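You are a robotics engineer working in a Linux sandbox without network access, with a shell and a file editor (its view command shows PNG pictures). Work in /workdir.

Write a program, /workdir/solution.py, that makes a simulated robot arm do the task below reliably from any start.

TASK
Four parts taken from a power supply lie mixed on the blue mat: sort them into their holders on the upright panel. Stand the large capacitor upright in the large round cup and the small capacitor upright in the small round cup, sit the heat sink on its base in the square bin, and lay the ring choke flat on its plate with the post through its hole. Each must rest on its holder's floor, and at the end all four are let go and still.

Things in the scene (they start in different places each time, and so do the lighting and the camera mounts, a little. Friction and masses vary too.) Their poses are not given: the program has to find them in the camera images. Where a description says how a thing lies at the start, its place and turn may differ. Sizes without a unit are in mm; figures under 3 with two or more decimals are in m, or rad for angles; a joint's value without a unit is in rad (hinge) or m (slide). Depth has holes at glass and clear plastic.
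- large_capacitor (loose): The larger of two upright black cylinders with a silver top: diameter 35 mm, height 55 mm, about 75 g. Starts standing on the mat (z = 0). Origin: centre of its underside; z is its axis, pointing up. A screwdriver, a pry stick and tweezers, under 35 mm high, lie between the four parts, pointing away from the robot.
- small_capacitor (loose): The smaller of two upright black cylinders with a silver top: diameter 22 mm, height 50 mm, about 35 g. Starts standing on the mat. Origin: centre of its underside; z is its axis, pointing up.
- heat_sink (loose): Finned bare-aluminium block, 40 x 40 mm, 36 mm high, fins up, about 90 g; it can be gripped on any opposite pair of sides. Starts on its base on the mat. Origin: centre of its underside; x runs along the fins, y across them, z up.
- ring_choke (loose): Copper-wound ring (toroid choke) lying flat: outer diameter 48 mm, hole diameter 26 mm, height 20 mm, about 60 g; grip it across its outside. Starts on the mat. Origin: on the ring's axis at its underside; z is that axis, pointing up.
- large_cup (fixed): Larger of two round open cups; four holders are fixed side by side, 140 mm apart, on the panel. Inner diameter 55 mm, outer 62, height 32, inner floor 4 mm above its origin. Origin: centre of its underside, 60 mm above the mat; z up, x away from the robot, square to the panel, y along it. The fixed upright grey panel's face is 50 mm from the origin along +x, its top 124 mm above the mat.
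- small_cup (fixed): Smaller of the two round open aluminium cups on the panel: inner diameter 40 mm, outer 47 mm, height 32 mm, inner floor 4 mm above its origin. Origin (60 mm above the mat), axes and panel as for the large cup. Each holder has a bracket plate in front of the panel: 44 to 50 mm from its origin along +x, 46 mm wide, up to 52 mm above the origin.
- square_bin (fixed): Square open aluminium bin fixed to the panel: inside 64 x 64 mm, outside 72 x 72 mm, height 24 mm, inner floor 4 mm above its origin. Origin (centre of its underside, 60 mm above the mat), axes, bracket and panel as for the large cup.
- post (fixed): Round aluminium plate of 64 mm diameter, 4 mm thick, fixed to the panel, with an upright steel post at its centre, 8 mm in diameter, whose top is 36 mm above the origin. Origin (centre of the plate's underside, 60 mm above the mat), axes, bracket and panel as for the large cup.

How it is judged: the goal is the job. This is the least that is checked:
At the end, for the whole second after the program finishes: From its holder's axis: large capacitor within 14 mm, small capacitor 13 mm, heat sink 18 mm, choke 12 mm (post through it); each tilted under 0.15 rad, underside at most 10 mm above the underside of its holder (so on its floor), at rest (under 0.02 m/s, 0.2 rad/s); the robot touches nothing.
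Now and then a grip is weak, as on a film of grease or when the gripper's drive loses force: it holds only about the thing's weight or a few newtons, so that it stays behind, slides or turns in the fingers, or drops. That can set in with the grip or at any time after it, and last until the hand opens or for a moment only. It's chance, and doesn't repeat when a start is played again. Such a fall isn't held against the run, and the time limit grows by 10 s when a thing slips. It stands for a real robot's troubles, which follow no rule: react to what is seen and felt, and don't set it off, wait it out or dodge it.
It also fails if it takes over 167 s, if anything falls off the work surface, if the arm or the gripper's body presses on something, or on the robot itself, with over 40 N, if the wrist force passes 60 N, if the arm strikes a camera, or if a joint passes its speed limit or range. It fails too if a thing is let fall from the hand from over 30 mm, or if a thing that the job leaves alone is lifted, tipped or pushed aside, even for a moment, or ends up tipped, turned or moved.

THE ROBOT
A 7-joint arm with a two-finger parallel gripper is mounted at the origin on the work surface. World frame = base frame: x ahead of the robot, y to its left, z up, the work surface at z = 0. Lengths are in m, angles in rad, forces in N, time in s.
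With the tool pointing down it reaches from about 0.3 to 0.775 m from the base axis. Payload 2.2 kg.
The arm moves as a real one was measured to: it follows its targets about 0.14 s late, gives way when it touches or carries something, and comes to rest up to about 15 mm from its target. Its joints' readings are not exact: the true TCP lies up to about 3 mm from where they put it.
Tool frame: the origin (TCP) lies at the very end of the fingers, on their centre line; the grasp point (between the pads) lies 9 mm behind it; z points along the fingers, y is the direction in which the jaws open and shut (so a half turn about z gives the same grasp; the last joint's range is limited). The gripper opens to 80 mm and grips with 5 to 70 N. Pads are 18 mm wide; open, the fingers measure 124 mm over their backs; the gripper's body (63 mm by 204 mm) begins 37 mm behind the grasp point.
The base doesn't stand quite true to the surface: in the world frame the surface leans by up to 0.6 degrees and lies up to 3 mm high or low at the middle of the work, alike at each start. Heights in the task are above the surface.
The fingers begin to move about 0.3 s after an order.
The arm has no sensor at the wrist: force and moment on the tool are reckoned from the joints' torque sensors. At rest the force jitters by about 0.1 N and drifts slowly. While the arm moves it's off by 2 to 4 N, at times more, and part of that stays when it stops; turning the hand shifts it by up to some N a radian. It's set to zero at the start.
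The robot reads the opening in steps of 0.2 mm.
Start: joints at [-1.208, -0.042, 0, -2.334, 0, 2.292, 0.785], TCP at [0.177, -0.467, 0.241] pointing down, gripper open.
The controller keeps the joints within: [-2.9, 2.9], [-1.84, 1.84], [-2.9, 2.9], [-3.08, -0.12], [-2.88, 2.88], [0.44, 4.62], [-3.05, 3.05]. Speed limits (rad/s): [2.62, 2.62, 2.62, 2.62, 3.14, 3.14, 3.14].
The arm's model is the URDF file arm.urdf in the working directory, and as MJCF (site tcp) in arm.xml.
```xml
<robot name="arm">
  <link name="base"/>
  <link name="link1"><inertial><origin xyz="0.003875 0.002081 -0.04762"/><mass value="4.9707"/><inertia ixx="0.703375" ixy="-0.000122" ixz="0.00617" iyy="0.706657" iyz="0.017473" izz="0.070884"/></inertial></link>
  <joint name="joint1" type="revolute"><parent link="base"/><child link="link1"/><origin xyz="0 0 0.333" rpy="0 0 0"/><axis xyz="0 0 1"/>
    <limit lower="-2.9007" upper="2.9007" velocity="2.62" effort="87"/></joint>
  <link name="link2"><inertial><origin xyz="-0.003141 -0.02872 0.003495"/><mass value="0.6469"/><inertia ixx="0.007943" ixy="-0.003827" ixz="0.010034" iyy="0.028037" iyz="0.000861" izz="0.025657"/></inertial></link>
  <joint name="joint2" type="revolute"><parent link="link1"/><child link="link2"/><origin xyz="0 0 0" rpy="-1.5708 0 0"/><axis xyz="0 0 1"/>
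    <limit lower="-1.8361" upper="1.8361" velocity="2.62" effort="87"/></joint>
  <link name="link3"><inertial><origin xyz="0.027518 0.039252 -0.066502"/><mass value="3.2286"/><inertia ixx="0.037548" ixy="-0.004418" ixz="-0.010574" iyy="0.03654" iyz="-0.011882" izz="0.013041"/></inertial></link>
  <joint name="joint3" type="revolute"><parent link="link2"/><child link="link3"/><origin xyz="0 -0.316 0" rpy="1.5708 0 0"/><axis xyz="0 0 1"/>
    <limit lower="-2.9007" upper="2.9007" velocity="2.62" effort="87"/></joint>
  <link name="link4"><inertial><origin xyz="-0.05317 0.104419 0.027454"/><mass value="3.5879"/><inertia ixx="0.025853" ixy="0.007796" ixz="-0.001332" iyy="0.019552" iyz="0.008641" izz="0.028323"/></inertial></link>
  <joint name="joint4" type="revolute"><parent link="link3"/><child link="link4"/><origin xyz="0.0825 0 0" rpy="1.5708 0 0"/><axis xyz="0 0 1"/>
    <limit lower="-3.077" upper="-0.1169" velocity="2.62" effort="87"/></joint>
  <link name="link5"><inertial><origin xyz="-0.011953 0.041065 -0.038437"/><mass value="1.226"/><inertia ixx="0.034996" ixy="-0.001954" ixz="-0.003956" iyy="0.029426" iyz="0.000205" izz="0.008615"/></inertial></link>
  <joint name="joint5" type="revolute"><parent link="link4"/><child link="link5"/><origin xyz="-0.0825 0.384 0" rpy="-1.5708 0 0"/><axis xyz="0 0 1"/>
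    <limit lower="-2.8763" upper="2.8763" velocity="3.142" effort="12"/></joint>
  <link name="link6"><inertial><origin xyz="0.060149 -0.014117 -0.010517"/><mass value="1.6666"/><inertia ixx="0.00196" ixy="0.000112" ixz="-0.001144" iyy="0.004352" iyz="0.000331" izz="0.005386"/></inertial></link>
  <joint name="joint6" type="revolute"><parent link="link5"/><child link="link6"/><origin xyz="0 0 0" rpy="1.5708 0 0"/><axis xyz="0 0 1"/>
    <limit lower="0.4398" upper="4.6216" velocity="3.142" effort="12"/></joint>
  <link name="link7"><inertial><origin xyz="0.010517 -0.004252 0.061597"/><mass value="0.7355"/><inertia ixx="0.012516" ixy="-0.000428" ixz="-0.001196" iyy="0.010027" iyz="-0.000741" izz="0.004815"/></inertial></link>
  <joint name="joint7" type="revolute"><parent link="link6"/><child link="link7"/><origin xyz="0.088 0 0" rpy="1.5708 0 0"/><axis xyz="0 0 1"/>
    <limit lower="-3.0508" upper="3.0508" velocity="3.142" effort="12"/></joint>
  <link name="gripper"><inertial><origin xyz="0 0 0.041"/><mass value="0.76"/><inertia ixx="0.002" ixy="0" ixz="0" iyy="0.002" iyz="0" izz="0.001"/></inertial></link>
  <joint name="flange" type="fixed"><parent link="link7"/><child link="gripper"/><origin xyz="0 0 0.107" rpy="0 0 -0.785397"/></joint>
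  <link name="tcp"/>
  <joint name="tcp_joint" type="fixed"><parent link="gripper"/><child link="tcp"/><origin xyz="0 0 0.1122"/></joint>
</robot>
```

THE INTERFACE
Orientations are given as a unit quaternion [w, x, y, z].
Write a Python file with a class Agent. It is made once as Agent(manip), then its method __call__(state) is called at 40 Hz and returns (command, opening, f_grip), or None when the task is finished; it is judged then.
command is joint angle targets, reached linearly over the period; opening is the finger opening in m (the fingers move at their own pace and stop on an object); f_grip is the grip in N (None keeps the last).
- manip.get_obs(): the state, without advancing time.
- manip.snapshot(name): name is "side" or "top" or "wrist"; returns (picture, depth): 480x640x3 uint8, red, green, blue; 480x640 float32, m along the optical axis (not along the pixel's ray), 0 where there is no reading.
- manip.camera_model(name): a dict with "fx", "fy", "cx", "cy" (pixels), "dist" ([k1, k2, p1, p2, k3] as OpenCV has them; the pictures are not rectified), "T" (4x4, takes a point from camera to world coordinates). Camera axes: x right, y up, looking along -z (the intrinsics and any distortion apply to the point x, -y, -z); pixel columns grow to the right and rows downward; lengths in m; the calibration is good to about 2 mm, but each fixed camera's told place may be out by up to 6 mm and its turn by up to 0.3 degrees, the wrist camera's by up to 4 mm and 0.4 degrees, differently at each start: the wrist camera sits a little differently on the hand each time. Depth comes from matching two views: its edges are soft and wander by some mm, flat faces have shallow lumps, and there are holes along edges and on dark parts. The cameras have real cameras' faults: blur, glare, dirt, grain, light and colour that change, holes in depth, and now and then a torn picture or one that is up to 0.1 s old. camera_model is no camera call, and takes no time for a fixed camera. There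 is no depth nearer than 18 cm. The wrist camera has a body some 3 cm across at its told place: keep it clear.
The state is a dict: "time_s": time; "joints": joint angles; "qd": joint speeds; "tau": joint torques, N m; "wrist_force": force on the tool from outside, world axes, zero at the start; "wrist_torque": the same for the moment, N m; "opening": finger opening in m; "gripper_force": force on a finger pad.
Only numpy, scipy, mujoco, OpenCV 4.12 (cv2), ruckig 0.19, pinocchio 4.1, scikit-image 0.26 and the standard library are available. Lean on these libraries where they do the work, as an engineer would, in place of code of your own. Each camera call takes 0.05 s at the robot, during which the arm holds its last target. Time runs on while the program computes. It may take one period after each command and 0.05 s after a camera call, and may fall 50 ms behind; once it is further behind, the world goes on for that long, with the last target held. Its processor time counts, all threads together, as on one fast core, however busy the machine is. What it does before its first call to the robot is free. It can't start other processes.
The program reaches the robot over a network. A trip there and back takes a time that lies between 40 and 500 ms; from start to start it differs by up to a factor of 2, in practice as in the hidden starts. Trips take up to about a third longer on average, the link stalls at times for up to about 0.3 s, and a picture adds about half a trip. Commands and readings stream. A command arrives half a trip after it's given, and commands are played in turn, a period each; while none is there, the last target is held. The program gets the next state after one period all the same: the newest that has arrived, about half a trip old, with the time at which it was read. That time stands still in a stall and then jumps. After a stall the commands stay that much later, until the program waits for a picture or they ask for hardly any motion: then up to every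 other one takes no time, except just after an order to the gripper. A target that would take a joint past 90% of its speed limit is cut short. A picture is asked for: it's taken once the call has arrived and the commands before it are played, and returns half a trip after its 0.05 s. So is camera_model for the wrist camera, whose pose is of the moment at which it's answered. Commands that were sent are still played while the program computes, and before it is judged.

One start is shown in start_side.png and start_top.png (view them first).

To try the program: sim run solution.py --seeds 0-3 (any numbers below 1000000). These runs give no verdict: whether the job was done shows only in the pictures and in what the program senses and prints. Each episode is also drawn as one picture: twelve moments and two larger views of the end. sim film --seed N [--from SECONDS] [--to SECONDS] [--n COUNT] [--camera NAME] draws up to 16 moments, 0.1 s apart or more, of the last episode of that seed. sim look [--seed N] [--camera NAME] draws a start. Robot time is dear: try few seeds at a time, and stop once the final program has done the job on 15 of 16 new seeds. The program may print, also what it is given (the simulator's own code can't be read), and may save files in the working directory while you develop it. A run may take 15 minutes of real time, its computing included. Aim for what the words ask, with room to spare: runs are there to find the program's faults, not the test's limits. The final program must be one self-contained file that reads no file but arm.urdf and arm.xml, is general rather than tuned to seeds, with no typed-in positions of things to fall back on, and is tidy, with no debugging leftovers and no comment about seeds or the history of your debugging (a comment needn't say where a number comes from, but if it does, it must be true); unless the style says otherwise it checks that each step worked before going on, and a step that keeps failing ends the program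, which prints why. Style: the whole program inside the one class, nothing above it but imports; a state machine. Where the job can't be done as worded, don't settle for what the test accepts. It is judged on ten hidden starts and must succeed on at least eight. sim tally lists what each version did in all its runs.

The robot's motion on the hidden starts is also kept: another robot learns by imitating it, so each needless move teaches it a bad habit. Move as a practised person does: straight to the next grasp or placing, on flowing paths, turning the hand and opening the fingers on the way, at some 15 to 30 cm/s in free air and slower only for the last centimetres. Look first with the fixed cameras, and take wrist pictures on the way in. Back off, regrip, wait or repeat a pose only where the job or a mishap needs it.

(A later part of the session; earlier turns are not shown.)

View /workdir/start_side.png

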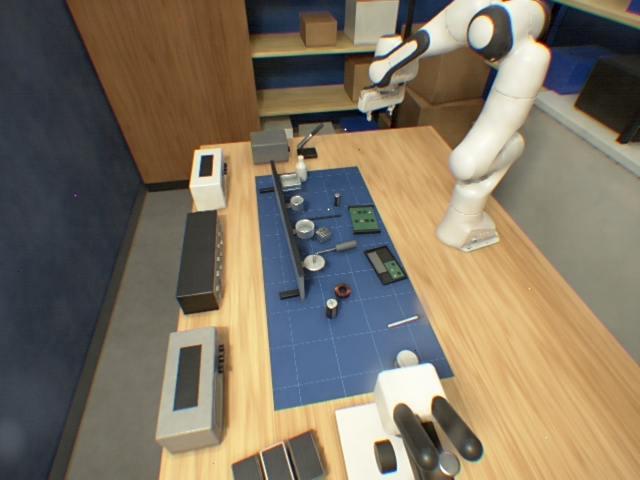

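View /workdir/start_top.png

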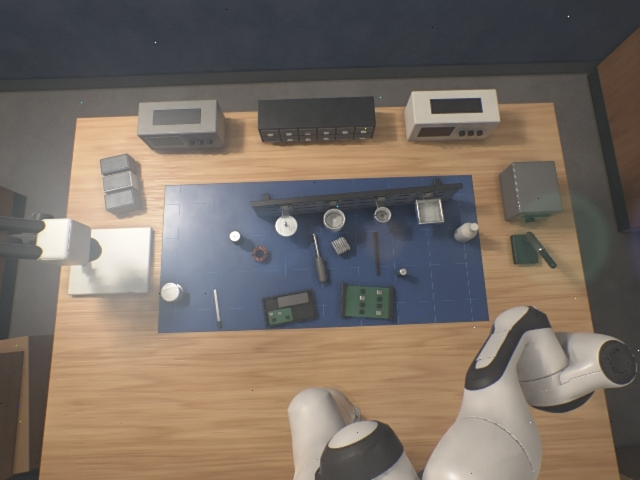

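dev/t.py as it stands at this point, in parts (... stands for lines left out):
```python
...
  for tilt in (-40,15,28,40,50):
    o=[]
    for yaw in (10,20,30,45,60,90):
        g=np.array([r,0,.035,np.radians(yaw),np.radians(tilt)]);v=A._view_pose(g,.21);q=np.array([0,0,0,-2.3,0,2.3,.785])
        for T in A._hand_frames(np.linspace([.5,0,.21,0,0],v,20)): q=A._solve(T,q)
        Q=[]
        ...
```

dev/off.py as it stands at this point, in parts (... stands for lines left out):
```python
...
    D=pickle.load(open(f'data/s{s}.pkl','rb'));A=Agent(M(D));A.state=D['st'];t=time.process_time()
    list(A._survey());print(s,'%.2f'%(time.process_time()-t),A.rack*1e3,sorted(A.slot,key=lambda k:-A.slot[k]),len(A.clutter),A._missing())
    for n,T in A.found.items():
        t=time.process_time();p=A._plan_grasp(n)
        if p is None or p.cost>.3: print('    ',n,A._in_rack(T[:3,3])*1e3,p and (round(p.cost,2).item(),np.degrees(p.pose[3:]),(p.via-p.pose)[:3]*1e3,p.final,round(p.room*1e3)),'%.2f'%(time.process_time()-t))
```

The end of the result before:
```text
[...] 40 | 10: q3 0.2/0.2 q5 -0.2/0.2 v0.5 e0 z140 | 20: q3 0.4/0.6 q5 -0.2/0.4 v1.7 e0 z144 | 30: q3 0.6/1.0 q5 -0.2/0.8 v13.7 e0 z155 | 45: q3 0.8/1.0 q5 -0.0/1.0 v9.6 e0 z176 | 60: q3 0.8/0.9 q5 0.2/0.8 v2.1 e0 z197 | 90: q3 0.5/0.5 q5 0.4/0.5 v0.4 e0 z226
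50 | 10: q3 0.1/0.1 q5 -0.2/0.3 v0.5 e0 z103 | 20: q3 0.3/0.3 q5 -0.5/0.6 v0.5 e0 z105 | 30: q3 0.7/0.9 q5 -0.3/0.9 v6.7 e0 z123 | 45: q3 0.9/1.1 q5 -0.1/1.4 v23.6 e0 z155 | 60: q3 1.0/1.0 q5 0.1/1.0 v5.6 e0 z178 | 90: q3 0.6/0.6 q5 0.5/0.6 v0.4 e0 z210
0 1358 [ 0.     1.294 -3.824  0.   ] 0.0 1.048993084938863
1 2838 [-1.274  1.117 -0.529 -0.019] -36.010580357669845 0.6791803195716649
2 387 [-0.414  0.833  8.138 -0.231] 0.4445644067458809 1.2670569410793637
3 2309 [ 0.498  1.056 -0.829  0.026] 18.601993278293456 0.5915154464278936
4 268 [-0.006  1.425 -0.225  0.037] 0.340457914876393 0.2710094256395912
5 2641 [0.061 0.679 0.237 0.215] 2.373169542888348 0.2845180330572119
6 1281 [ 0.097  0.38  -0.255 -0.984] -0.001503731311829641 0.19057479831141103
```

```bash
cd /workdir; cat > dev/e.py <<'E'
from ed import Ed
with Ed() as e:
    e.r("from scipy.spatial.transform","from scipy.spatial import cKDTree\nfrom scipy.spatial.transform")
    e.r('''-> release

    A hand pose is [x, y, z, yaw, tilt] of the grasp point; a positive tilt leans the hand back
    about the jaw axis. Heights are above the mat. The panel with its holders is the "rack".
''','''-> release
        carry, insert, set_down -> lose (the part slipped out) -> choose

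    A hand pose is [x, y, z, yaw, tilt, elbow, forearm]: the grasp point, the hand's heading, its
    lean back about the jaw axis, and the preferred angles of joints 3 and 5. Heights are above
    the mat, except in `self.pose`. The panel with its holders is called the rack.
''')
    e.r("[1.03, 1.40, 0.89, 0.84, 1.57, 0.72, 0.42]","[1.05, 1.20, 0.89, 0.95, 1.45, 0.70, 0.40]")
    e.r("[0, -1.45, 0, 0.64, 0.09, 0.05, 0.09]","[0, -1.25, 0, 0.5, 0, 0.06, 0.09]")
    e.r('''    FREE = Record''','''    WIDE_VIEW_Z = 0.260    # and so are the parts that stand in them
    FREE = Record''')
    e.r('''        self.clutter = np.empty((0, 3))
        self.nearby = np.empty((0, 3))
        self.outlines''','''        self.confirmed = set()      # placed parts that have been seen in their holders
        self.fallen = set()         # parts that may lie any way up
        self.clutter = np.empty((0, 3))     # points on other things, from the top camera
        self.nearby = np.empty((0, 3))      # points around the part, from the wrist camera
        self.aligned = False        # whether the top camera's findings are tied to the wrist's
        self.sighting = None        # the wrist picture in which a missing part has just been found
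        self.outlines''')
    e.r('''        self.pose = self._pose_of(self._hand(self.q))
''','''        hand = self._hand(self.q)
        self.pose = self._pose(hand[:3, 3], np.arctan2(hand[1, 0], hand[0, 0]), np.arcsin(hand[2, 0]))
''')
    e.f('_pose_of','''
    @staticmethod
    def _pose(point, yaw, tilt):
        return np.array([*point, yaw, tilt, 0, 0])
''')
    e.f('_view_pose','''
    def _view_pose(self, pose, z):
        """The pose at height z from which the wrist camera has a clear view of `pose`."""
        back = 0.8 * (z - pose[2]) * np.sin(pose[4])
        back = np.clip(back, -0.03, max(np.hypot(*pose[:2]) - 0.44, 0))
        view = self._raised(pose, z)
        view[:2] -= back * np.array([np.cos(pose[3]), np.sin(pose[3])])
        return view
''')
    e.f('_choose','''
    def _choose(self):
        """Takes the nearest part next, unless another part is in the way of its grasp."""
        yield from ()
        if len(self.placed) == len(self.PARTS):
            return self._inspect
        if not self.found:
            return self._search
        options = []
        for name in sorted(self.found, key=lambda n: self._distance(self.found[n][:, 3])):
            plan = self._plan_grasp(name)
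            options.append((plan.cost if plan else np.inf, name, plan))
            others = [self._apply(T, self.outlines[n]) for n, T in self.found.items() if n != name]
            if plan and all(self._clearance([plan.pose], p, plan.opening)[0] > 0.02 for p in others):
                options = options[-1:]
                break
        _, self.name, self.plan = min(options)
        return self._approach
''')
    e.f('_approach','''
    def _approach(self):
        """Goes over the part, and settles the grasp from a wrist picture."""
        name, view = self.name, self.sighting
        guess = self.found[name]
        if view is None or self._distance(guess[:, 3]) > 0.09 or not self._upright(guess):
            by_rack = self._in_rack(guess[:3, 3])[0] > -0.12
            height = max(self.RACK_VIEW_Z + 0.012 if by_rack else self.TRAVEL_Z, guess[2, 3] + 0.175)
            grasp = self.plan.pose if self.plan else self._pose(guess[:3, 3], self.rack[2], 0.5)
            height += 0.06 * max(-grasp[4], 0)
            yield from self._move([(self._view_pose(grasp, height), self.FREE)],
                                  opening=self.plan and self.plan.opening)
            view = yield from self._wrist_view()
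            if by_rack:
                self._fit_rack(view)
            del self.found[name]
            if not self._locate(view, name, self._centre(name, guess)):
                self._scan(view)
                return self._retry(f"the {name} is not where it was thought to be", self._choose)
            if name in self.placed:
                return self._choose
            if name in self.fallen and np.linalg.norm(
                    self._centre(name, guess) - self._centre(name, self.found[name])) > 0.012:
                return self._retry(f"the {name} has not come to rest", self._choose)
        self._note_surroundings(view, name)
        self.plan = self._plan_grasp(name, self.pose)
        if self.plan is None:
            self.sighting = None
            return self._retry(f"there is no room to grasp the {name}", self._choose)
        return self._grasp
''')
    e.r('''        self.held[1, 3] = 0
''','''        self.held[1, 3] -= self._centre(name, self.held)[1]
        self.way_out.insert(0, (self._raised(plan.pose, plan.pose[2] + 0.002), self.TIGHT))
''')
    e.f('_set_down','''
    def _set_down(self):
        """Puts the part on the mat so that it can be gripped better: drawn out, or turned."""
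        name, plan = self.name, self.plan
        if plan.drawn_out:
            legs, self.way_out = self.way_out[:-1], []
            legs.append((self._raised(plan.via, plan.pose[2]), self.TIGHT))
        else:
            rest = self._rest_pose()
            legs = [(self._raised(rest, self.RACK_VIEW_Z), self.FREE), (rest, self.LAND)]
        pressing = self._pressing(8.0)
        yield from self._move(legs, stop=lambda: pressing() or self._empty())
        yield from self._settle()
        if self._empty():
            return self._lose
        pose = self._hand_over_mat() @ self.held
        if self._apply(pose, self.outlines[name])[:, 2].min() > 0.015:
            plan.drawn_out = False
            return self._retry(f"the {name} did not come down on the mat", self._set_down)
        self.found[name] = pose
        return self._retry(f"the {name} needs another grip", self._release)
''')
    e.f('_carry','''
    def _carry(self):
        """Brings the part over its holder; a wrist picture shows both as they really are."""
        above = self._view_pose(self._seat_pose(), self.RACK_VIEW_Z)
        if not (yield from self._move([(above, self.FREE)], stop=self._empty)):
            return self._lose
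        view = yield from self._wrist_view()
        if self._empty():
            return self._lose
        if not self._fit_rack(view):
            return self._retry("the wrist camera does not show the holders", self._carry)
        self._fit_held(view)
        self._confirm(view)
        self._scan(view)
        return self._insert
''')
    e.r('''        yield from self._move([(above, self.FREE), (seat - [0, 0, 0.002, 0, 0], self.LAND)],
''','''        seat[2] -= 0.002
        yield from self._move([(above, self.FREE), (seat, self.LAND)],
''')
    e.r("if pose[2, 3] - self.FLOOR > 0.014:","if not self._seated(self.name, pose, 0.014):")
    e.r('''        yield from self._open(self.plan.width + 0.018)
''','''        if not (yield from self._open(self.plan.width + 0.018)):
            return self._retry("the fingers do not open", self._release)
''')
    e.r('''            if self.state["opening"] > opening - 0.012:
                return''','''            if self.state["opening"] > opening - 0.012:
                return True
        return False''')
    e.f('_lose','''
    def _lose(self):
        """Looks for a part that has slipped out of the fingers."""
        self.held = None
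        self.fallen.add(self.name)
        legs, self.way_out = self.way_out or [(self.pose, self.FREE)], []
        top = legs.pop()[0]
        by_rack = self._in_rack(top[:3])[0] > -0.07
        top = self._raised(top, self.WIDE_VIEW_Z if by_rack else self.RACK_VIEW_Z)
        yield from self._move(legs + [(top, self.FREE)], opening=self.plan.opening)
        self.nearby = np.empty((0, 3))
        self._scan((yield from self._wrist_view()))
        return self._retry(f"the {self.name} slipped out of the fingers", self._choose)
''')
    e.f('_search','''
    def _search(self):
        """Looks under the holders and over the mat for parts that are out of sight."""
        def views(back, places, z, tilt):
            poses = [self._pose(self._from_rack([-back, v, z]), self.rack[2], tilt) for v in places]
            for pose in poses:
                pose[:2] *= max(1, 0.41 / np.hypot(*pose[:2]))
            return sorted(poses, key=self._distance)

        under = views(0.18, (-0.14, 0.14), self.TRAVEL_Z, 0.35)
        over = views(0.15, (-0.25, 0, 0.25), self.WIDE_VIEW_Z, 0.15)
        missing = self._missing()
        for pose in over + under if self.fallen & set(missing) else under + over:
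            yield from self._move([(pose, self.FREE)])
            self._scan((yield from self._wrist_view()))
            if self._missing() != missing:
                return self._choose
        print(f"Giving up: cannot find the {' or the '.join(missing)}.")
        return None
''')
    e.f('_inspect','''
    def _inspect(self):
        """Draws back to see that the parts not yet seen in their holders are there."""
        places = [self.slot[self.PARTS[n].holder] for n in set(self.PARTS) - self.confirmed]
        if places:
            along = np.clip(self._in_rack(self.pose[:3])[1], max(places) - 0.21, min(places) + 0.21)
            pose = self._pose(self._from_rack([-0.06, along, self.WIDE_VIEW_Z]), self.rack[2], 0)
            yield from self._move([(pose, self.FREE)])
            view = yield from self._wrist_view()
            self._confirm(view)
        wrong = sorted(set(self.PARTS) - self.confirmed)
        if not wrong:
            print("All four parts are in their holders.")
            return None
        for name in wrong:
            del self.placed[name]
            self.fallen.add(name)
        self._scan((yield from self._wrist_view()))
        return self._retry(f"the {' and the '.join(wrong)} did not show as seated", self._choose)
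''')
    e.f('_seat_pose','''
    def _centre(self, name, T):
        return self._apply(T, [0, 0, self.PARTS[name].z1 / 2])

    @staticmethod
    def _upright(T):
        return T[2, 2] > np.cos(0.15)

    def _seated(self, name, T, height):
        """Whether a part at this pose is inside its holder, within a height of the floor."""
        offset = T[:3, 3] - self._holder_frame(self.PARTS[name].holder)[:3, 3]
        play = 0.014 if self.PARTS[name].round else 0.018
        return np.hypot(*offset[:2]) < play and abs(offset[2] - self.FLOOR) < height

    def _righting_tilt(self):
        """The hand's tilt at which the held part stands upright."""
        return np.arctan2(self.held[0, 2], -self.held[2, 2])

    def _seat_pose(self):
        """The hand pose that stands the held part on its holder's floor."""
        part, tilt = self.PARTS[self.name], np.clip(self._righting_tilt(), -0.15, 1.1)
        floor = self._from_rack([0, self.slot[part.holder], self.FLOOR])
        # A hand that leans well back is best lined up with the arm.
        swing = 0 if tilt < 0.4 else 0.35 if part.round else 0.12
        yaw = np.clip(np.arctan2(floor[1], floor[0]), self.rack[2] - swing, self.rack[2] + swing)
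        pose = self._pose([0, 0, 0], yaw, tilt)
        pose[:3] = floor - (self._hand_frames(pose) @ self.held)[:3, 3]
        pose[5:] = self._configuration(pose)[[2, 4]]
        return pose

    def _rest_pose(self):
        """The hand pose that lays the held part on a free spot, as near upright as it can."""
        spots = self._from_rack(list(itertools.product(np.arange(-0.25, -0.12, 0.02),
                                                       np.arange(-0.4, 0.4, 0.02), [0])))
        spots = spots[abs(np.hypot(spots[:, 0], spots[:, 1]) - 0.48) < 0.06]
        free = cKDTree(self._loose_points()[:, :2]).query(spots[:, :2])[0]
        way = np.linalg.norm(spots[:, :2] - self.plan.pose[:2], axis=1)
        spot = spots[np.argmax(np.minimum(free, 0.075) - 0.15 * way)]
        leans = np.array([0, 1, -1, 2, -2]) * np.pi / 2
        lean = leans[np.argmax(abs(self._righting_tilt() - leans) < 0.88)]
        pose = self._pose([0, 0, 0], np.arctan2(spot[1], spot[0]) + np.pi / 2 * (lean < 0),
                          self._righting_tilt() - lean)
        outline = self._apply(self._hand_frames(pose) @ self.held, self.outlines[self.name])
        pose[:2] = spot[:2] - outline[:, :2].mean(0)
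        pose[2] = max(-outline[:, 2].min() - 0.001, self._lowest(pose[4]) - 0.002)
        return pose
''')
    # ---- wrist perception
    e.r('''        self.rack = best[0]
        return True
''','''        if not self.aligned:
            shift = best[0, :2] - self.rack[:2]
            self.clutter[:, :2] += shift
            for T in self.found.values():
                T[:2, 3] += shift
        self.rack, self.aligned = best[0], True
        return True
''')
    e.f('_fit_part','''
    def _locate(self, view, name, centre):
        """Finds a part near a point in a wrist picture, and records it as loose or as placed."""
        if name in self.fallen:
            pose = self._fit_fallen(view, name, centre)
        else:
            pose = self._fit_standing(view, name, centre, 0.0)
        if pose is None:
            return False
        if self._upright(pose) and self._seated(name, pose, 0.005):
            self.placed[name] = pose
            self.confirmed.add(name)
        else:
            self.found[name] = pose
            if name not in self.fallen:
                self._unclutter(name)
        return True

    def _confirm(self, view):
        """Notes the placed parts that this picture shows standing on their holders' floors."""
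        for name in set(self.placed) - self.confirmed:
            pose = self._fit_standing(view, name, self._centre(name, self.placed[name]), self.FLOOR)
            if pose is not None and self._seated(name, pose, 0.005) and (
                    name not in self.fallen or self._upright(self._right_way_up(view, name, pose))):
                self.confirmed.add(name)

    def _fit_standing(self, view, name, centre, floor):
        """The pose of a part that stands upright on a floor near a point, or None."""
        part = self._skin(self.PARTS[name])
        view = view if part.round else self._bridged(view)
        pixels = self._pixels_near(view, view.valid & (view.points[..., 2] < floor + 0.0595),
                                   centre, part.half + 0.035, 2)
        if len(pixels.depth) < 100:
            return None
        pixels = self._before_rack(pixels)

        def frames(trials):
            return self._frames(trials * [1, 1, 0] + [0, 0, floor], trials[..., 2])

        def score(trials):
            return self._gain(pixels, self._draw(part, frames(trials), pixels), 0.014).sum(1)

        yaws, yaw_step = ([0], 0) if part.round else (np.arange(4) * np.pi / 8, 0.13)
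        pose = frames(self._maximise(score, np.r_[centre[:2], 0], 0.01 if floor else 0.02,
                                     yaws, yaw_step))
        return pose if self._matches(name, part, pose, pixels, 0.25) else None

    def _fit_fallen(self, view, name, centre):
        """The pose of a part that lies any way up near a point, or None: a random search."""
        part = self.PARTS[name]
        solid = Record(**{**vars(part), "z0": -part.z1 / 2, "z1": part.z1 / 2, "floor": -part.z1})
        seen = view if part.round else self._bridged(view)
        pixels = self._before_rack(self._pixels_near(seen, seen.valid, centre, 0.055, 3))
        random = np.random.default_rng(0)
        count = 1500
        lean = np.r_[np.tile([0, np.pi / 2], count // 3), random.uniform(0, np.pi / 2, count // 3)]
        poses = self._frames(centre + random.uniform([-0.015, -0.015, -0.03], [0.015, 0.015, 0.005],
                                                     (count, 3)),
                             random.uniform(-np.pi, np.pi, count), lean)
        for spread in np.geomspace(1, 0.08, 10):
            up = abs(poses[:, 2, 2])
            poses[:, 2, 3] = np.maximum(poses[:, 2, 3],
                                        solid.z1 * up + solid.half * np.sqrt(abs(1 - up ** 2)))
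            scores = self._gain(pixels, self._draw(solid, poses, pixels), 0.012).sum(1)
            best = poses[np.argsort(-scores)[:10]]
            poses = np.repeat(best, 25, axis=0)
            poses[:, :3, 3] += random.normal(0, 0.004 * spread, (len(poses), 3))
            poses[:, :3, :3] @= Rotation.from_rotvec(
                random.normal(0, 0.25 * spread, (len(poses), 3))).as_matrix()
            poses = np.concatenate([best, poses])
        pose = self._right_way_up(view, name, best[0] @ self._frames([0, 0, solid.z0], 0))
        if not self._matches(name, self._skin(part), pose, pixels, 0.5):
            return None
        # A pose within the fit's noise of resting on a face or on its side is taken to do so.
        centre, up = self._centre(name, pose), pose[:3, 2]
        for resting in (up * [0, 0, 1], up * [1, 1, 0]):
            if np.linalg.norm(resting) > np.cos(0.2):
                pose[:3, :3] = Rotation.align_vectors([resting], [up])[0].as_matrix() @ pose[:3, :3]
        pose[:3, 3] += centre - self._centre(name, pose)
        return pose

    def _before_rack(self, pixels):
        """Adds the depth of the bare rack, and discounts the readings that it explains."""
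        solids = [*self.HOLDERS.items(), ("plate", self.POST)]
        pixels.rack = np.min([self._cast(solid, self._holder_frame(holder), pixels.eye, pixels.rays)[0]
                              for holder, solid in solids], axis=0)
        pixels.relief = np.minimum(pixels.relief, np.maximum(pixels.rack - pixels.depth, 0))
        pixels.relief[self._on_panel(pixels.points, 0.004)] = 0
        return pixels

    def _draw(self, solid, poses, pixels):
        """The solid's depth, where the rack does not hide it."""
        drawn = self._cast(solid, poses, pixels.eye, pixels.rays)
        return np.where(drawn < pixels.rack, drawn, np.inf)

    def _matches(self, name, solid, pose, pixels, excess):
        """Whether the readings lie on the solid, and few of them just beside it."""
        drawn = self._draw(solid, pose, pixels)[0]
        count = max(np.isfinite(drawn).sum(), 40)
        on = (abs(drawn - pixels.depth) < 0.008) & (pixels.relief > 0.004)
        gap = self._outside(self.PARTS[name], self._apply(np.linalg.inv(pose), pixels.points))
        beside = (gap > 0.004) & (gap < 0.014) & (pixels.relief > 0.012)
        self.last_fit = (int(count), round(float(on.sum() / count), 2), round(float(beside.sum() / count), 2))
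        return on.sum() > 0.6 * count and beside.sum() < excess * count

    def _right_way_up(self, view, name, pose):
        """Of the poses that have the same outline, the one that agrees with the colour picture."""
        part, centre = self.PARTS[name], self._centre(name, pose)
        grey = np.log(view.picture.mean(2, dtype=np.float32) + 8)

        def shade(T, points):
            columns, rows = self._project(view.camera, view.T, self._apply(T, points)).T
            return ndimage.map_coordinates(grey, [rows, columns], order=1, mode="nearest")

        def facing(T, normal):
            return T[:3, :3] @ normal @ (view.eye - centre) / np.linalg.norm(view.eye - centre)

        def silver_top(T):
            disc = self.outlines[name] * [0.6, 0.6, 0]
            wall = np.percentile(shade(T, disc + [0, 0, part.z1 / 2]), 25)
            if facing(T, [0, 0, 1]) > 0.8:
                wall = min(wall, np.median(shade(T, 3 * disc)) - 0.4)
            shine = np.median(shade(T, disc + [0, 0, part.z1])) - wall
            return max(facing(T, [0, 0, 1]) - 0.15, 0) * (shine - 0.4)

        def fins(T):
            across = np.linspace(-0.017, 0.017, 35)
            lines = [([0, 0, 1], x, part.z1) for x in np.linspace(-0.016, 0.016, 5)]
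            lines += [([side, 0, 0], side * part.half, z)
                      for side in (-1, 1) for z in np.linspace(0.011, 0.033, 4)]
            score = 0
            for normal, x, z in lines:
                line = shade(T, [[x, y, z] for y in across])
                ripple = np.median(abs(line - ndimage.gaussian_filter1d(line, 2.5)))
                score += max(facing(T, normal) - 0.2, 0) * (min(ripple / 0.03, 2) - 1)
            return score / 5

        turns = (Rotation.from_euler("x", [0, np.pi]) if part.round
                 else Rotation.create_group("O")).as_matrix()
        poses = np.tile(pose, (len(turns), 1, 1))
        poses[:, :3, :3] @= turns
        poses[:, :3, 3] = centre - poses[:, :3, 2] * part.z1 / 2
        looks = (lambda T: 0) if part.hole else silver_top if part.round else fins
        return max(poses, key=lambda T: looks(T) + 0.1 * T[2, 2])

    def _fit_held(self, view):
        """Corrects the held part's pose, should it have slid or turned, from its depthless outline."""
        mount = self.wrist["T"]
        eye, rays = mount[:3, 3], cv2.transform(self.ray_tables["wrist"][::3, ::3], mount[:3, :3])
        front, back = (eye + rays * ((x - eye[0]) / np.minimum(rays[..., :1], -1e-3))
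                       for x in (0.011, -0.011))
        between = np.maximum(abs(front[..., 1]), abs(back[..., 1])) < self.plan.width / 2 - 0.002
        clear = (front[..., 2] > self.PAD + 0.002) | (between & (front[..., 2] > -0.029))
        part = self.PARTS[self.name]
        rays, blind = rays[clear], ~view.valid[::3, ::3][clear]
        near = np.isfinite(self._cast(part, self.held, eye, rays, 0.014)[0])
        rays, blind = rays[near], blind[near]

        def poses(trials):
            shift = np.c_[trials[:, 0], 0 * trials[:, 0], trials[:, 1]]
            return self._frames(shift, 0, trials[:, 2]) @ self.held

        def score(trials):
            wrong = np.isfinite(self._cast(part, poses(trials), eye, rays)) != blind
            return -wrong.sum(1) - abs(trials) @ [1000, 1000, 60]

        best = self._maximise(score, np.zeros(3), 0.01, np.linspace(-0.75, 0.75, 11), 0.08)
        self.last_held = (best * [1000, 1000, 57.3], score(np.array([best, 0 * best])))
        self.held = poses(best[None])[0]
''')
    e.r('''        """Rays, depths and heights of the masked pixels that look past a point within a radius."""''','''        """The masked pixels that look past a point within a radius."""''')
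    e.r("depth=depth[near], points=points[near])","depth=depth[near], points=points[near],\n                      relief=abs(points[near][:, 2]))")
    e.r('''how much better than the bare mat a drawn''','''how much better than the bare scene a drawn''')
    e.r('''        mat = np.minimum(abs(pixels.points[:, 2]) / tolerance, 1)
        return (mat -''','''        bare = np.minimum(pixels.relief / tolerance, 1)
        return (bare -''')
    e.f('_rack_pixels','''
    def _on_panel(self, points, grow):
        """Which points lie on the panel or behind it, or on a holder's bracket."""
        u, v, z = self._in_rack(points).T
        bracket = (u > 0.03 - grow) & (z > 0.045) & (abs(v[:, None] - self.SLOTS).min(1) < 0.012 + grow)
        return bracket | ((u > self.PANEL.bracket - grow) & (abs(v) < self.PANEL.half + 0.02))

    def _rack_pixels(self, view, mask, grow):
        """Those of the masked pixels that look at the rack."""
        rays, hit = view.rays[mask], self._on_panel(view.points[mask], grow)
        for holder, solid in self.HOLDERS.items():
            hit |= np.isfinite(self._cast(solid, self._holder_frame(holder), view.eye, rays, grow)[0])
        result = np.zeros_like(mask)
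        result[mask] = hit
        return result
''')
    e.f('_standing','''
    @staticmethod
    def _standing(view, height):
        """Pixels above a height, without the soft edges of tall steps."""
        steps = cv2.dilate(view.depth, np.ones((3, 3))) - view.depth
        return view.valid & (view.points[..., 2] > height) & (steps < 0.008)
''')
    e.f('_scan','''
    def _scan(self, view):
        """Tries each missing part on every unexplained lump of a likely size in a wrist picture."""
        missing = self._missing()
        if not missing:
            return
        smooth = self._bridged(view)
        mask = self._standing(smooth, 0.010) & self._in_reach(smooth.points)
        points = smooth.points[mask]
        odd = self._before_rack(Record(eye=view.eye, rays=view.rays[mask], depth=smooth.depth[mask],
                                       points=points, relief=points[:, 2])).relief > 0.010
        for name, T in {**self.found, **self.placed}.items():
            odd &= self._outside(self.PARTS[name], self._apply(np.linalg.inv(T), points)) > 0.012
        if self.fallen.issuperset(missing):
            odd &= np.isinf(cKDTree(self.clutter).query(points, distance_upper_bound=0.010)[0])
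        elif not self.fallen.intersection(missing):
            odd &= points[:, 2] < 0.058
        mask[mask] = odd
        labels = ndimage.label(cv2.morphologyEx(np.uint8(mask), cv2.MORPH_OPEN, np.ones((5, 5))))[0]
        sizes = np.bincount(labels.ravel())[1:]
        for index in np.argsort(-sizes)[:np.sum(sizes > 100)]:
            lump = smooth.points[labels == index + 1]
            if np.ptp(lump[:, :2], axis=0).max() < 0.09 and any(
                    self._locate(view, name, np.median(lump, axis=0)) for name in self._missing()):
                self.sighting = view
''')
    e.r('''        pixels = self._pixels_near(view, self._standing(view, 0.0035), pose[:3, 3], 0.16, 2)
''','''        mask = self._standing(view, 0.0035)
        pixels = self._pixels_near(view, mask & ~self._rack_pixels(view, mask, 0.004), pose[:3, 3],
                                   0.22 if name in self.fallen else 0.15, 2)
''')
    # ---- planning
    e.f('_grasps','''
    def _standing_grasps(self, name):
        """Grasps of an upright part. One is `final` if the part can go into its holder so held."""
        part, T = self.PARTS[name], self.found[name]
        rim = self._rim(part)
        if part.round:
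            sides = [(self.rack[2] + yaw, 1) for yaw in np.radians(np.arange(-90, 91, 10))]
        else:
            sides = [(np.arctan2(T[1, 0], T[0, 0]) + i * np.pi / 4, 1.39 if i % 2 else 1)
                     for i in range(-7, 8)]
        for (yaw, span), tilt in itertools.product(sides, np.radians([0, 15, 28, 40, 50, 60])):
            turn = abs(yaw - self.rack[2])
            if turn > (1.9 if tilt < 0.3 else 1.1):
                continue
            heights = {rim, rim / 2, 0} if tilt > 0.8 else {rim}
            shorts = (0, 0.004, 0.009) if part.round or span > 1 else (0, 0.009, 0.018)
            for height, short in itertools.product(heights, range(3 if tilt > 0.6 else 2)):
                final = height == rim and span == 1 and short < 2
                point = T[:3, 3] + [-shorts[short] * np.cos(yaw), -shorts[short] * np.sin(yaw),
                                    self._lowest(tilt) + height]
                yield Record(pose=self._pose(point, yaw, tilt), width=2 * part.half * span,
                             final=final, drawn_out=not final and T[2, 3] < 0.01,
                             cost=0.4 * turn + 1.3 * tilt + 0.9 * short + 2.5 * (not final))

    def _leaning_grasps(self, name):
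        """Grasps of a toppled part, with the jaws on the axis about which it is to be righted."""
        part, T = self.PARTS[name], self.found[name]
        up, centre = T[:3, 2], self._centre(name, T)
        bearing = np.arctan2(centre[1], centre[0])
        if part.round and up[2] > -0.95:
            jaws = [np.cross([0, 0, 1], up)]
        else:
            jaws = [axis for axis in T[:3, :2].T if abs(axis[2]) < 0.5]
        yaws = [np.arctan2(-jaw[0], jaw[1]) + i * np.pi for jaw in jaws for i in range(-2, 3)]
        for yaw, tilt in itertools.product(yaws, np.radians([-45, -40, -33, -20, 0, 20, 40])):
            if not -2.2 < yaw - bearing < 3.7:
                continue
            lean = np.arctan2(up[:2] @ [np.cos(yaw), np.sin(yaw)] + 1e-6, up[2])
            cost = 0.3 * abs(yaw - bearing) + 0.5 * abs(tilt)
            righted = abs(tilt + lean - np.pi / 2 * (lean > 2.4)) < 0.85
            options = [(centre + [0, 0, rise], False, cost + 50 * rise + (3 if righted else 4))
                       for rise in (0, 0.008)]
            if -0.1 < tilt + lean < 1.0:
                options.append((T[:3, 3] + up * (self._rim(part) + self._lowest(tilt + lean)), True,
                                cost + 0.8 * (tilt + lean)))
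            for point, final, total in options:
                yield Record(pose=self._pose([*point[:2], max(point[2], self._lowest(tilt))], yaw, tilt),
                             width=2 * part.half, final=final, drawn_out=False, cost=total)

    def _rim(self, part):
        """How much higher than need be a part is held, so that the fingers stay above its holder."""
        return max(self.HOLDERS[part.holder].z1 - self.FLOOR - 0.002, 0)
''')
    e.f('_plan_grasp','''
    def _plan_grasp(self, name, start=None):
        """The plainest grasp that leaves the hand room, with its way in and out; or None."""
        def crowding(room):
            return (np.maximum(0.015 - room, 0) / 0.006) ** 2

        def room(poses, opening):
            return np.minimum(self._clearance(poses, fixed, opening),
                              self._clearance(poses, loose, opening) - 0.003)

        fixed, loose = self._rack_points(), self._loose_points(but=name)
        everything = np.vstack([fixed, loose])
        grasps = []
        for grasp in (self._standing_grasps if self._upright(self.found[name])
                      else self._leaning_grasps)(name):
            change = 0 if start is None else abs(grasp.pose - start)[3:5] @ [0.4, 0.6]
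            grasps += [Record(**{**vars(grasp), "opening": grasp.width + play,
                                 "cost": grasp.cost + change + cost})
                       for play, cost in ((0.018, 0), (0.010, 1.2))]
        grasps.sort(key=lambda grasp: grasp.cost)
        best = Record(cost=np.inf)
        for first, last in itertools.pairwise((0, 6, 40, 160, 400, None)):
            batch = [grasp for grasp in grasps[first:last] if grasp.cost < best.cost]
            if not batch:
                break
            rooms = room([g.pose for g in batch], [[g.opening] for g in batch])
            bounds = [g.cost for g in batch] + crowding(rooms)
            for i in np.argsort(bounds)[:25]:
                grasp = batch[i]
                if bounds[i] >= best.cost or rooms[i] < -0.002 or not self._set_posture(grasp.pose):
                    continue
                strain = 0.5 * abs(grasp.pose[5:]).sum()
                for extra, via, path in self._ways_out(name, grasp, everything):
                    if bounds[i] + strain + extra < best.cost:
                        least = room(path, grasp.opening).min()
                        cost = grasp.cost + strain + extra + crowding(least)
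                        if cost < best.cost and least > -0.002 and self._wrist_clear(via):
                            best = Record(**{**vars(grasp), "cost": cost, "via": via, "room": least})
        return best if np.isfinite(best.cost) else None
''')
    e.f('_ways_out','''
    def _ways_out(self, name, grasp, points):
        """Paths from a grasp up to free air, straight or first drawn back: (cost, corner, poses)."""
        pose = grasp.pose
        in_hand = np.linalg.inv(self._hand_frames(pose)) @ self.found[name]
        headings = {pose[3], self.rack[2]}
        if grasp.drawn_out:
            shifts = itertools.product((0.055, 0.08), [0.002], headings)
        elif self._in_rack(pose[:3])[0] > -0.10:
            shifts = [(0, 0, 0), *itertools.product((0.025, 0.05, 0.075), (0.002, 0.02), headings)]
        else:
            shifts = [(0, 0, 0)]
        for back, up, heading in shifts:
            via = pose.copy()
            via[:3] += [-back * np.cos(heading), -back * np.sin(heading), up]
            path = np.vstack([np.linspace(pose, via, 1 + int(back / 0.008)),
                              np.linspace(via, self._raised(via, 0.15), 8)])
            room = self._part_clearance(name, self._hand_frames(path) @ in_hand, points)
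            carried = room[:-8] if grasp.drawn_out else room
            scrape = max(min(room[0] - 0.0025, 0.012) - carried.min(), 0)
            scrape += max(0.010 - room[-7:].min(), 0)
            detour = -4 * (back - 0.08) if grasp.drawn_out else 4 * back - 5 * up + 0.1 * (back > 0)
            yield detour + (scrape / 0.003) ** 2, via, path
''')
    e.f('_reachable','''
    def _set_posture(self, pose):
        """Gives the pose an arm posture in which it can be reached smoothly from above, if any."""
        side = np.copysign(1, np.sin(pose[3] - np.arctan2(pose[1], pose[0])) * pose[4])
        low, high = self.model.jnt_range.T
        for forearm in (0, 2.0 * side):
            pose[5:] = 0, forearm
            path = [self._configuration(pose)]
            pose[5:] = path[0][[2, 4]]
            if np.linalg.norm(self._hand(path[0]) - self._hand_frames(pose)) > 0.01:
                continue
            for T in self._hand_frames(np.linspace(pose, self._view_pose(pose, 0.24), 10)):
                path.append(self._solve(T, path[-1], pose[5:], 3))
            if (np.all((path > low + 0.08) & (path < high - 0.08))
                    and abs(np.diff(path, axis=0)).max() < 0.2 and self._wrist_clear(pose)):
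                return True
        return False

    def _wrist_clear(self, pose):
        """Whether the arm's wrist stays off the surface and the things on it."""
        self._hand(self._configuration(pose))
        link = self.data.body("link5")
        return all(min(point[2], np.linalg.norm(self.clutter - point, axis=1).min(initial=1)) > 0.066
                   for point in (link.xpos, link.xpos + 0.075 * link.xmat[1::3]))
''')
    e.f('_solve','''
    def _solve(self, goal, q, posture, rounds=2):
        """Inverse kinematics from a nearby q, with joints 3 and 5 drawn to a posture.

        A sideways lean of the hand is singular in places, so high above the mat it may give.
        """
        slack = 0.008 + 0.35 * np.clip((goal[2, 3] - 0.05) / 0.15, 0, 1) ** 2
        weight = np.repeat([0.0005, slack], 3) ** -2.0
        damping = np.diag([0.02, 0.02, 2, 0.02, 2, 0.02, 0.02])
        for _ in range(rounds):
            T, J = self._jacobian(q)
            error = np.r_[goal[:3, 3] - T[:3, 3], cv2.Rodrigues(goal[:3, :3] @ T[:3, :3].T)[0][:, 0]]
            pull = J.T @ (weight * error)
            pull[[2, 4]] += posture - q[[2, 4]]
            step = np.linalg.solve(J.T * weight @ J + damping, pull)
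            q = q + step / max(abs(step).max() / 0.4, 1)
        return q

    def _configuration(self, pose):
        """Joint angles for a pose, whatever the arm's present ones."""
        bearing = np.arctan2(pose[1], pose[0])
        bend = (pose[4] * np.cos(pose[3] - bearing) - 0.4) * np.sign(np.cos(pose[6]))
        q = np.array([bearing, 0.5, 0, -2.2, pose[6], np.pi + bend,
                      np.pi / 4 + bearing - pose[3] - pose[6]])
        return self._solve(self._hand_frames(pose), q, pose[5:], 12)
''')
    e.r("length = max(np.linalg.norm(shift[:3]), 0.2 * abs(shift[3]), 0.3 * abs(shift[4]))","length = max(np.linalg.norm(shift[:3]), *abs(shift[3:]) * [0.2, 0.3, 0.3, 0.22])")
    e.r("[0, 0, self.mat_z, 0, 0])[None], [], 0","lift)[None], [], 0")
    e.r("        path, ends, last =","        lift = self._pose([0, 0, self.mat_z], 0, 0)\n        path, ends, last =")
    e.r("path + [0, 0, self.mat_z, 0, 0], ends","path + lift, ends")
    e.r("        leaving, self.way_out = self.way_out, []\n","        leaving, self.sighting = self.way_out, None\n")
    e.r('''            rate -= 0.125 * stopped
''','''            fastest = abs(ahead[-1] - ahead[-2]).max() / self.DT
            if stopped:
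                rate = max(rate - 0.125, 0)
            else:
                rate = max(0.85 * rate, 0.1) if fastest > self.JOINT_SPEED else min(rate + 0.04, 1)
''')
    e.r("self._hand_frames(self.pose), ahead[-1]))","self._hand_frames(self.pose), ahead[-1], self.pose[5:]))")
    e.r("    TRIES = 4\n","    JOINT_SPEED = 1.6\n    TRIES = 4\n")
    e.r('''        self.target = np.clip(self.q + self.trim + lead, low + 0.02, high - 0.02)
''','''        change = np.clip(self.q + self.trim + lead, low + 0.03, high - 0.03) - self.target
        self.target = self.target + change / max(abs(change).max() / (1.3 * self.JOINT_SPEED * self.DT), 1)
''')
E
python dev/e.py; sed -i "s/'fallen','failures'/'fallen','failures','aligned','confirmed'/; s/'mat %.1f'%(s.mat_z\*1e3))/'mat %.1f'%(s.mat_z*1e3),*getattr(s,'last_held',[]))/" dev/wrap.txt
cat > dev/t.py <<'E'
from rp import *
for s in (0,5,1,13,16,19):
  D=load(s)
  for i,V in enumerate(D['views']):
    A,v=restore(D,i);A.pose=np.r_[A.pose,0,0][:7];A.aligned=True;A.plan.width=2*A.PARTS[A.name].half;t=time.process_time()
    if V['cur']=='_carry':
        A._fit_held(v);print(s,i,'held',A.name,*A.last_held,'%.2f'%(time.process_time()-t))
    if V['cur']=='_inspect':
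        for n in A.placed: print('   conf',n,A._fit_standing(v,n,A._centre(n,A.placed[n]),A.FLOOR) is not None,A.last_fit)
    if V['cur']=='_approach' and s in (1,13,16,19) and A._in_rack(A.found[A.name][:3,3])[0]>-.08:
        A._fit_rack(v);n=A.name;ok=A._locate(v,n,A._centre(n,A.found[n]));A._note_surroundings(v,n);p=A._plan_grasp(n)
        print(s,i,'PLAN',n,ok,A.last_fit,p and (round(float(p.cost),2),round(p.pose[2]*1e3),np.degrees(p.pose[3:]),(p.via-p.pose)[:3]*1e3,p.final,round(p.room*1e3)),'%.2f'%(time.process_time()-t))
E
export OMP_NUM_THREADS=1; python dev/t.py;python dev/off.py | grep -A1 -E '^(11|14|18|22) '
```

```text
0 1 held small capacitor [ 0.   0.9 -0.9] [-14.8 -19. ] 0.01
0 3 held ring choke [0. 2. 0.] [ -47. -114.] 0.02
0 5 held heat sink [-0.5 -0.6  7.3] [-127.8 -209. ] 0.02
0 7 held large capacitor [ 2.  -3.6  0.9] [-34.6 -46. ] 0.01
   conf small capacitor True (334, 0.89, 0.06)
   conf ring choke True (548, 0.78, 0.01)
   conf heat sink True (928, 0.97, 0.01)
   conf large capacitor True (480, 0.92, 0.1)
5 2 held ring choke [ 0.6 -0.1  0.7] [-49.5 -61. ] 0.02
5 4 held large capacitor [ 3.4 -4.  -1.6] [-25.1 -37. ] 0.01
5 6 held small capacitor [0. 6. 0.] [-27. -87.] 0.01
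5 14 held heat sink [1.  4.6 2.5] [-109.3 -242. ] 0.02
   conf ring choke True (535, 0.84, 0.02)
   conf large capacitor True (801, 0.94, 0.01)
   conf small capacitor True (200, 0.88, 0.18)
   conf heat sink True (797, 0.95, 0.03)
1 1 held small capacitor [ 0.1  0.9 -1.1] [-19.2 -32. ] 0.01
1 2 PLAN heat sink True (405, 0.91, 0.01) (2.32, 35, array([ 28.1,  50. ,  13.7, -37.5]), array([-22.1, -11.8,  20. ]), True, 11) 0.09
1 3 held heat sink [0.  2.1 0. ] [-52.1 -58. ] 0.01
1 4 PLAN ring choke True (308, 0.81, 0.0) (1.98, 17, array([35.2, 50. , 54.2, -7.3]), array([-20.4, -14.4,  20. ]), True, 16) 0.13
1 5 held ring choke [-1.5  3.5 -0.9] [ -68. -106.] 0.02
1 6 held ring choke [-1.5  3.1 -0.2] [ -73.9 -105. ] 0.02
1 7 held ring choke [-0.6  2.5  0.2] [-67.4 -95. ] 0.02
1 8 held ring choke [-1.5  3.   0.2] [ -75.7 -103. ] 0.03
1 9 held ring choke [-0.5  2.1 -0.2] [-70.9 -96. ] 0.03
1 10 held ring choke [-0.9  1.9  0.7] [ -80.5 -100. ] 0.03
13 3 held small capacitor [0.  2.5 0. ] [-31.5 -49. ] 0.01
13 5 held ring choke [0.  0.  0.9] [-48. -51.] 0.03
13 6 PLAN heat sink True (371, 0.74, 0.02) (7.89, 35, array([ 10.6,  60. ,   1.8, 133.5]), array([-54.9,   2.8,   2. ]), False, 9) 0.17
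13 7 PLAN large capacitor True (298, 0.92, 0.03) (15.5, 30, array([  7.3,  50. ,   7.3, -18.9]), array([-79.3, -10.2,   2. ]), False, -1) 0.16
13 8 PLAN heat sink True (463, 0.98, 0.03) (7.46, 35, array([-31.8,  40. , -11.1,  13.4]), array([-21.2,  13.2,  20. ]), True, 1) 0.09
16 1 held ring choke [ 0.  -0.5  0. ] [-52.5 -54. ] 0.02
16 2 PLAN large capacitor True (238, 0.95, 0.03) (3.52, 43, array([-11.8,  40. ,  -9.4,  11.3]), array([-49. ,  10.2,  20. ]), True, 7) 0.12
16 3 held large capacitor [ 10.  -11.4  -0.9] [ -62.3 -142. ] 0.01
16 5 held small capacitor [ 4.9  0.1 -2.8] [-24.9 -98. ] 0.01
16 7 held heat sink [ 2.9 -2.1 -0.7] [-124.7 -200. ] 0.02
   conf ring choke True (492, 0.82, 0.09)
   conf large capacitor True (598, 0.95, 0.11)
   conf small capacitor True (428, 0.89, 0.11)
   conf heat sink True (830, 0.97, 0.06)
19 0 PLAN heat sink True (480, 0.94, 0.01) (0.07, 32, array([ 4.8,  0. , -0. , -0. ]), array([0., 0., 0.]), True, 21) 0.07
19 1 held heat sink [ 0.5 -3.   3.7] [-88.3 -93. ] 0.01
19 3 held large capacitor [1.5 0.1 0. ] [-27.6 -50. ] 0.01
19 5 held small capacitor [-0.5  0.9 -0.7] [-26.1 -28. ] 0.01
19 6 PLAN ring choke True (160, 0.8, 0.08) (7.63, 17, array([-15.2,  50. ,  -6.4,  19.3]), array([-72.4,  19.7,  20. ]), True, 2) 0.10
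19 7 PLAN ring choke False (40, 0.15, 0.38) (7.55, 17, array([-15.2,  50. ,  -6.4,  19.3]), array([-72.4,  19.7,  20. ]), True, 2) 0.13
19 9 PLAN ring choke True (103, 0.83, 0.16) (7.77, 17, array([-15.1,  50. ,  -6.5,  19.5]), array([-72.4,  19.5,  20. ]), True, 1) 0.13
19 10 held ring choke [-2.  -3.  -0.9] [ -47. -280.] 0.03
   conf heat sink True (880, 0.99, 0.03)
   conf large capacitor True (695, 0.95, 0.03)
   conf small capacitor True (267, 0.87, 0.08)
   conf ring choke True (428, 0.82, 0.05)
11 0.27 [565.9 -13.8 -89.2] ['plate', 'large cup', 'bin', 'small cup'] 4852 ['small capacitor']
     heat sink [-58.6  45.2   0. ] (3.13, array([-45. ,  40. , -50.9,  10.8]), array([-24.9,   2.2,  20. ]), True, 11) 0.04
--
14 0.28 [634.8 -36.5  77.9] ['plate', 'small cup', 'large cup', 'bin'] 4841 []
     heat sink [ -91.3 -163.4    0. ] (3.82, array([45. , 50. , 55.7,  6.2]), array([0., 0., 0.]), True, 9) 0.03
--
18 0.28 [560.9  72.9 -89.9] ['small cup', 'bin', 'plate', 'large cup'] 4653 []
     heat sink [ -47.6 -188.5    0. ] (2.02, array([ 15. ,  50. ,  14.3, -37.2]), array([-24.1,  -6.5,   2. ]), True, 13) 0.05
--
22 0.30 [609.1  67.1  27.9] ['plate', 'bin', 'large cup', 'small cup'] 4861 []
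     heat sink [-58. 130.   0.] (1.56, array([15. , 50. , -2.4,  6.4]), array([-24.1,  -6.5,  20. ]), True, 13) 0.03
```

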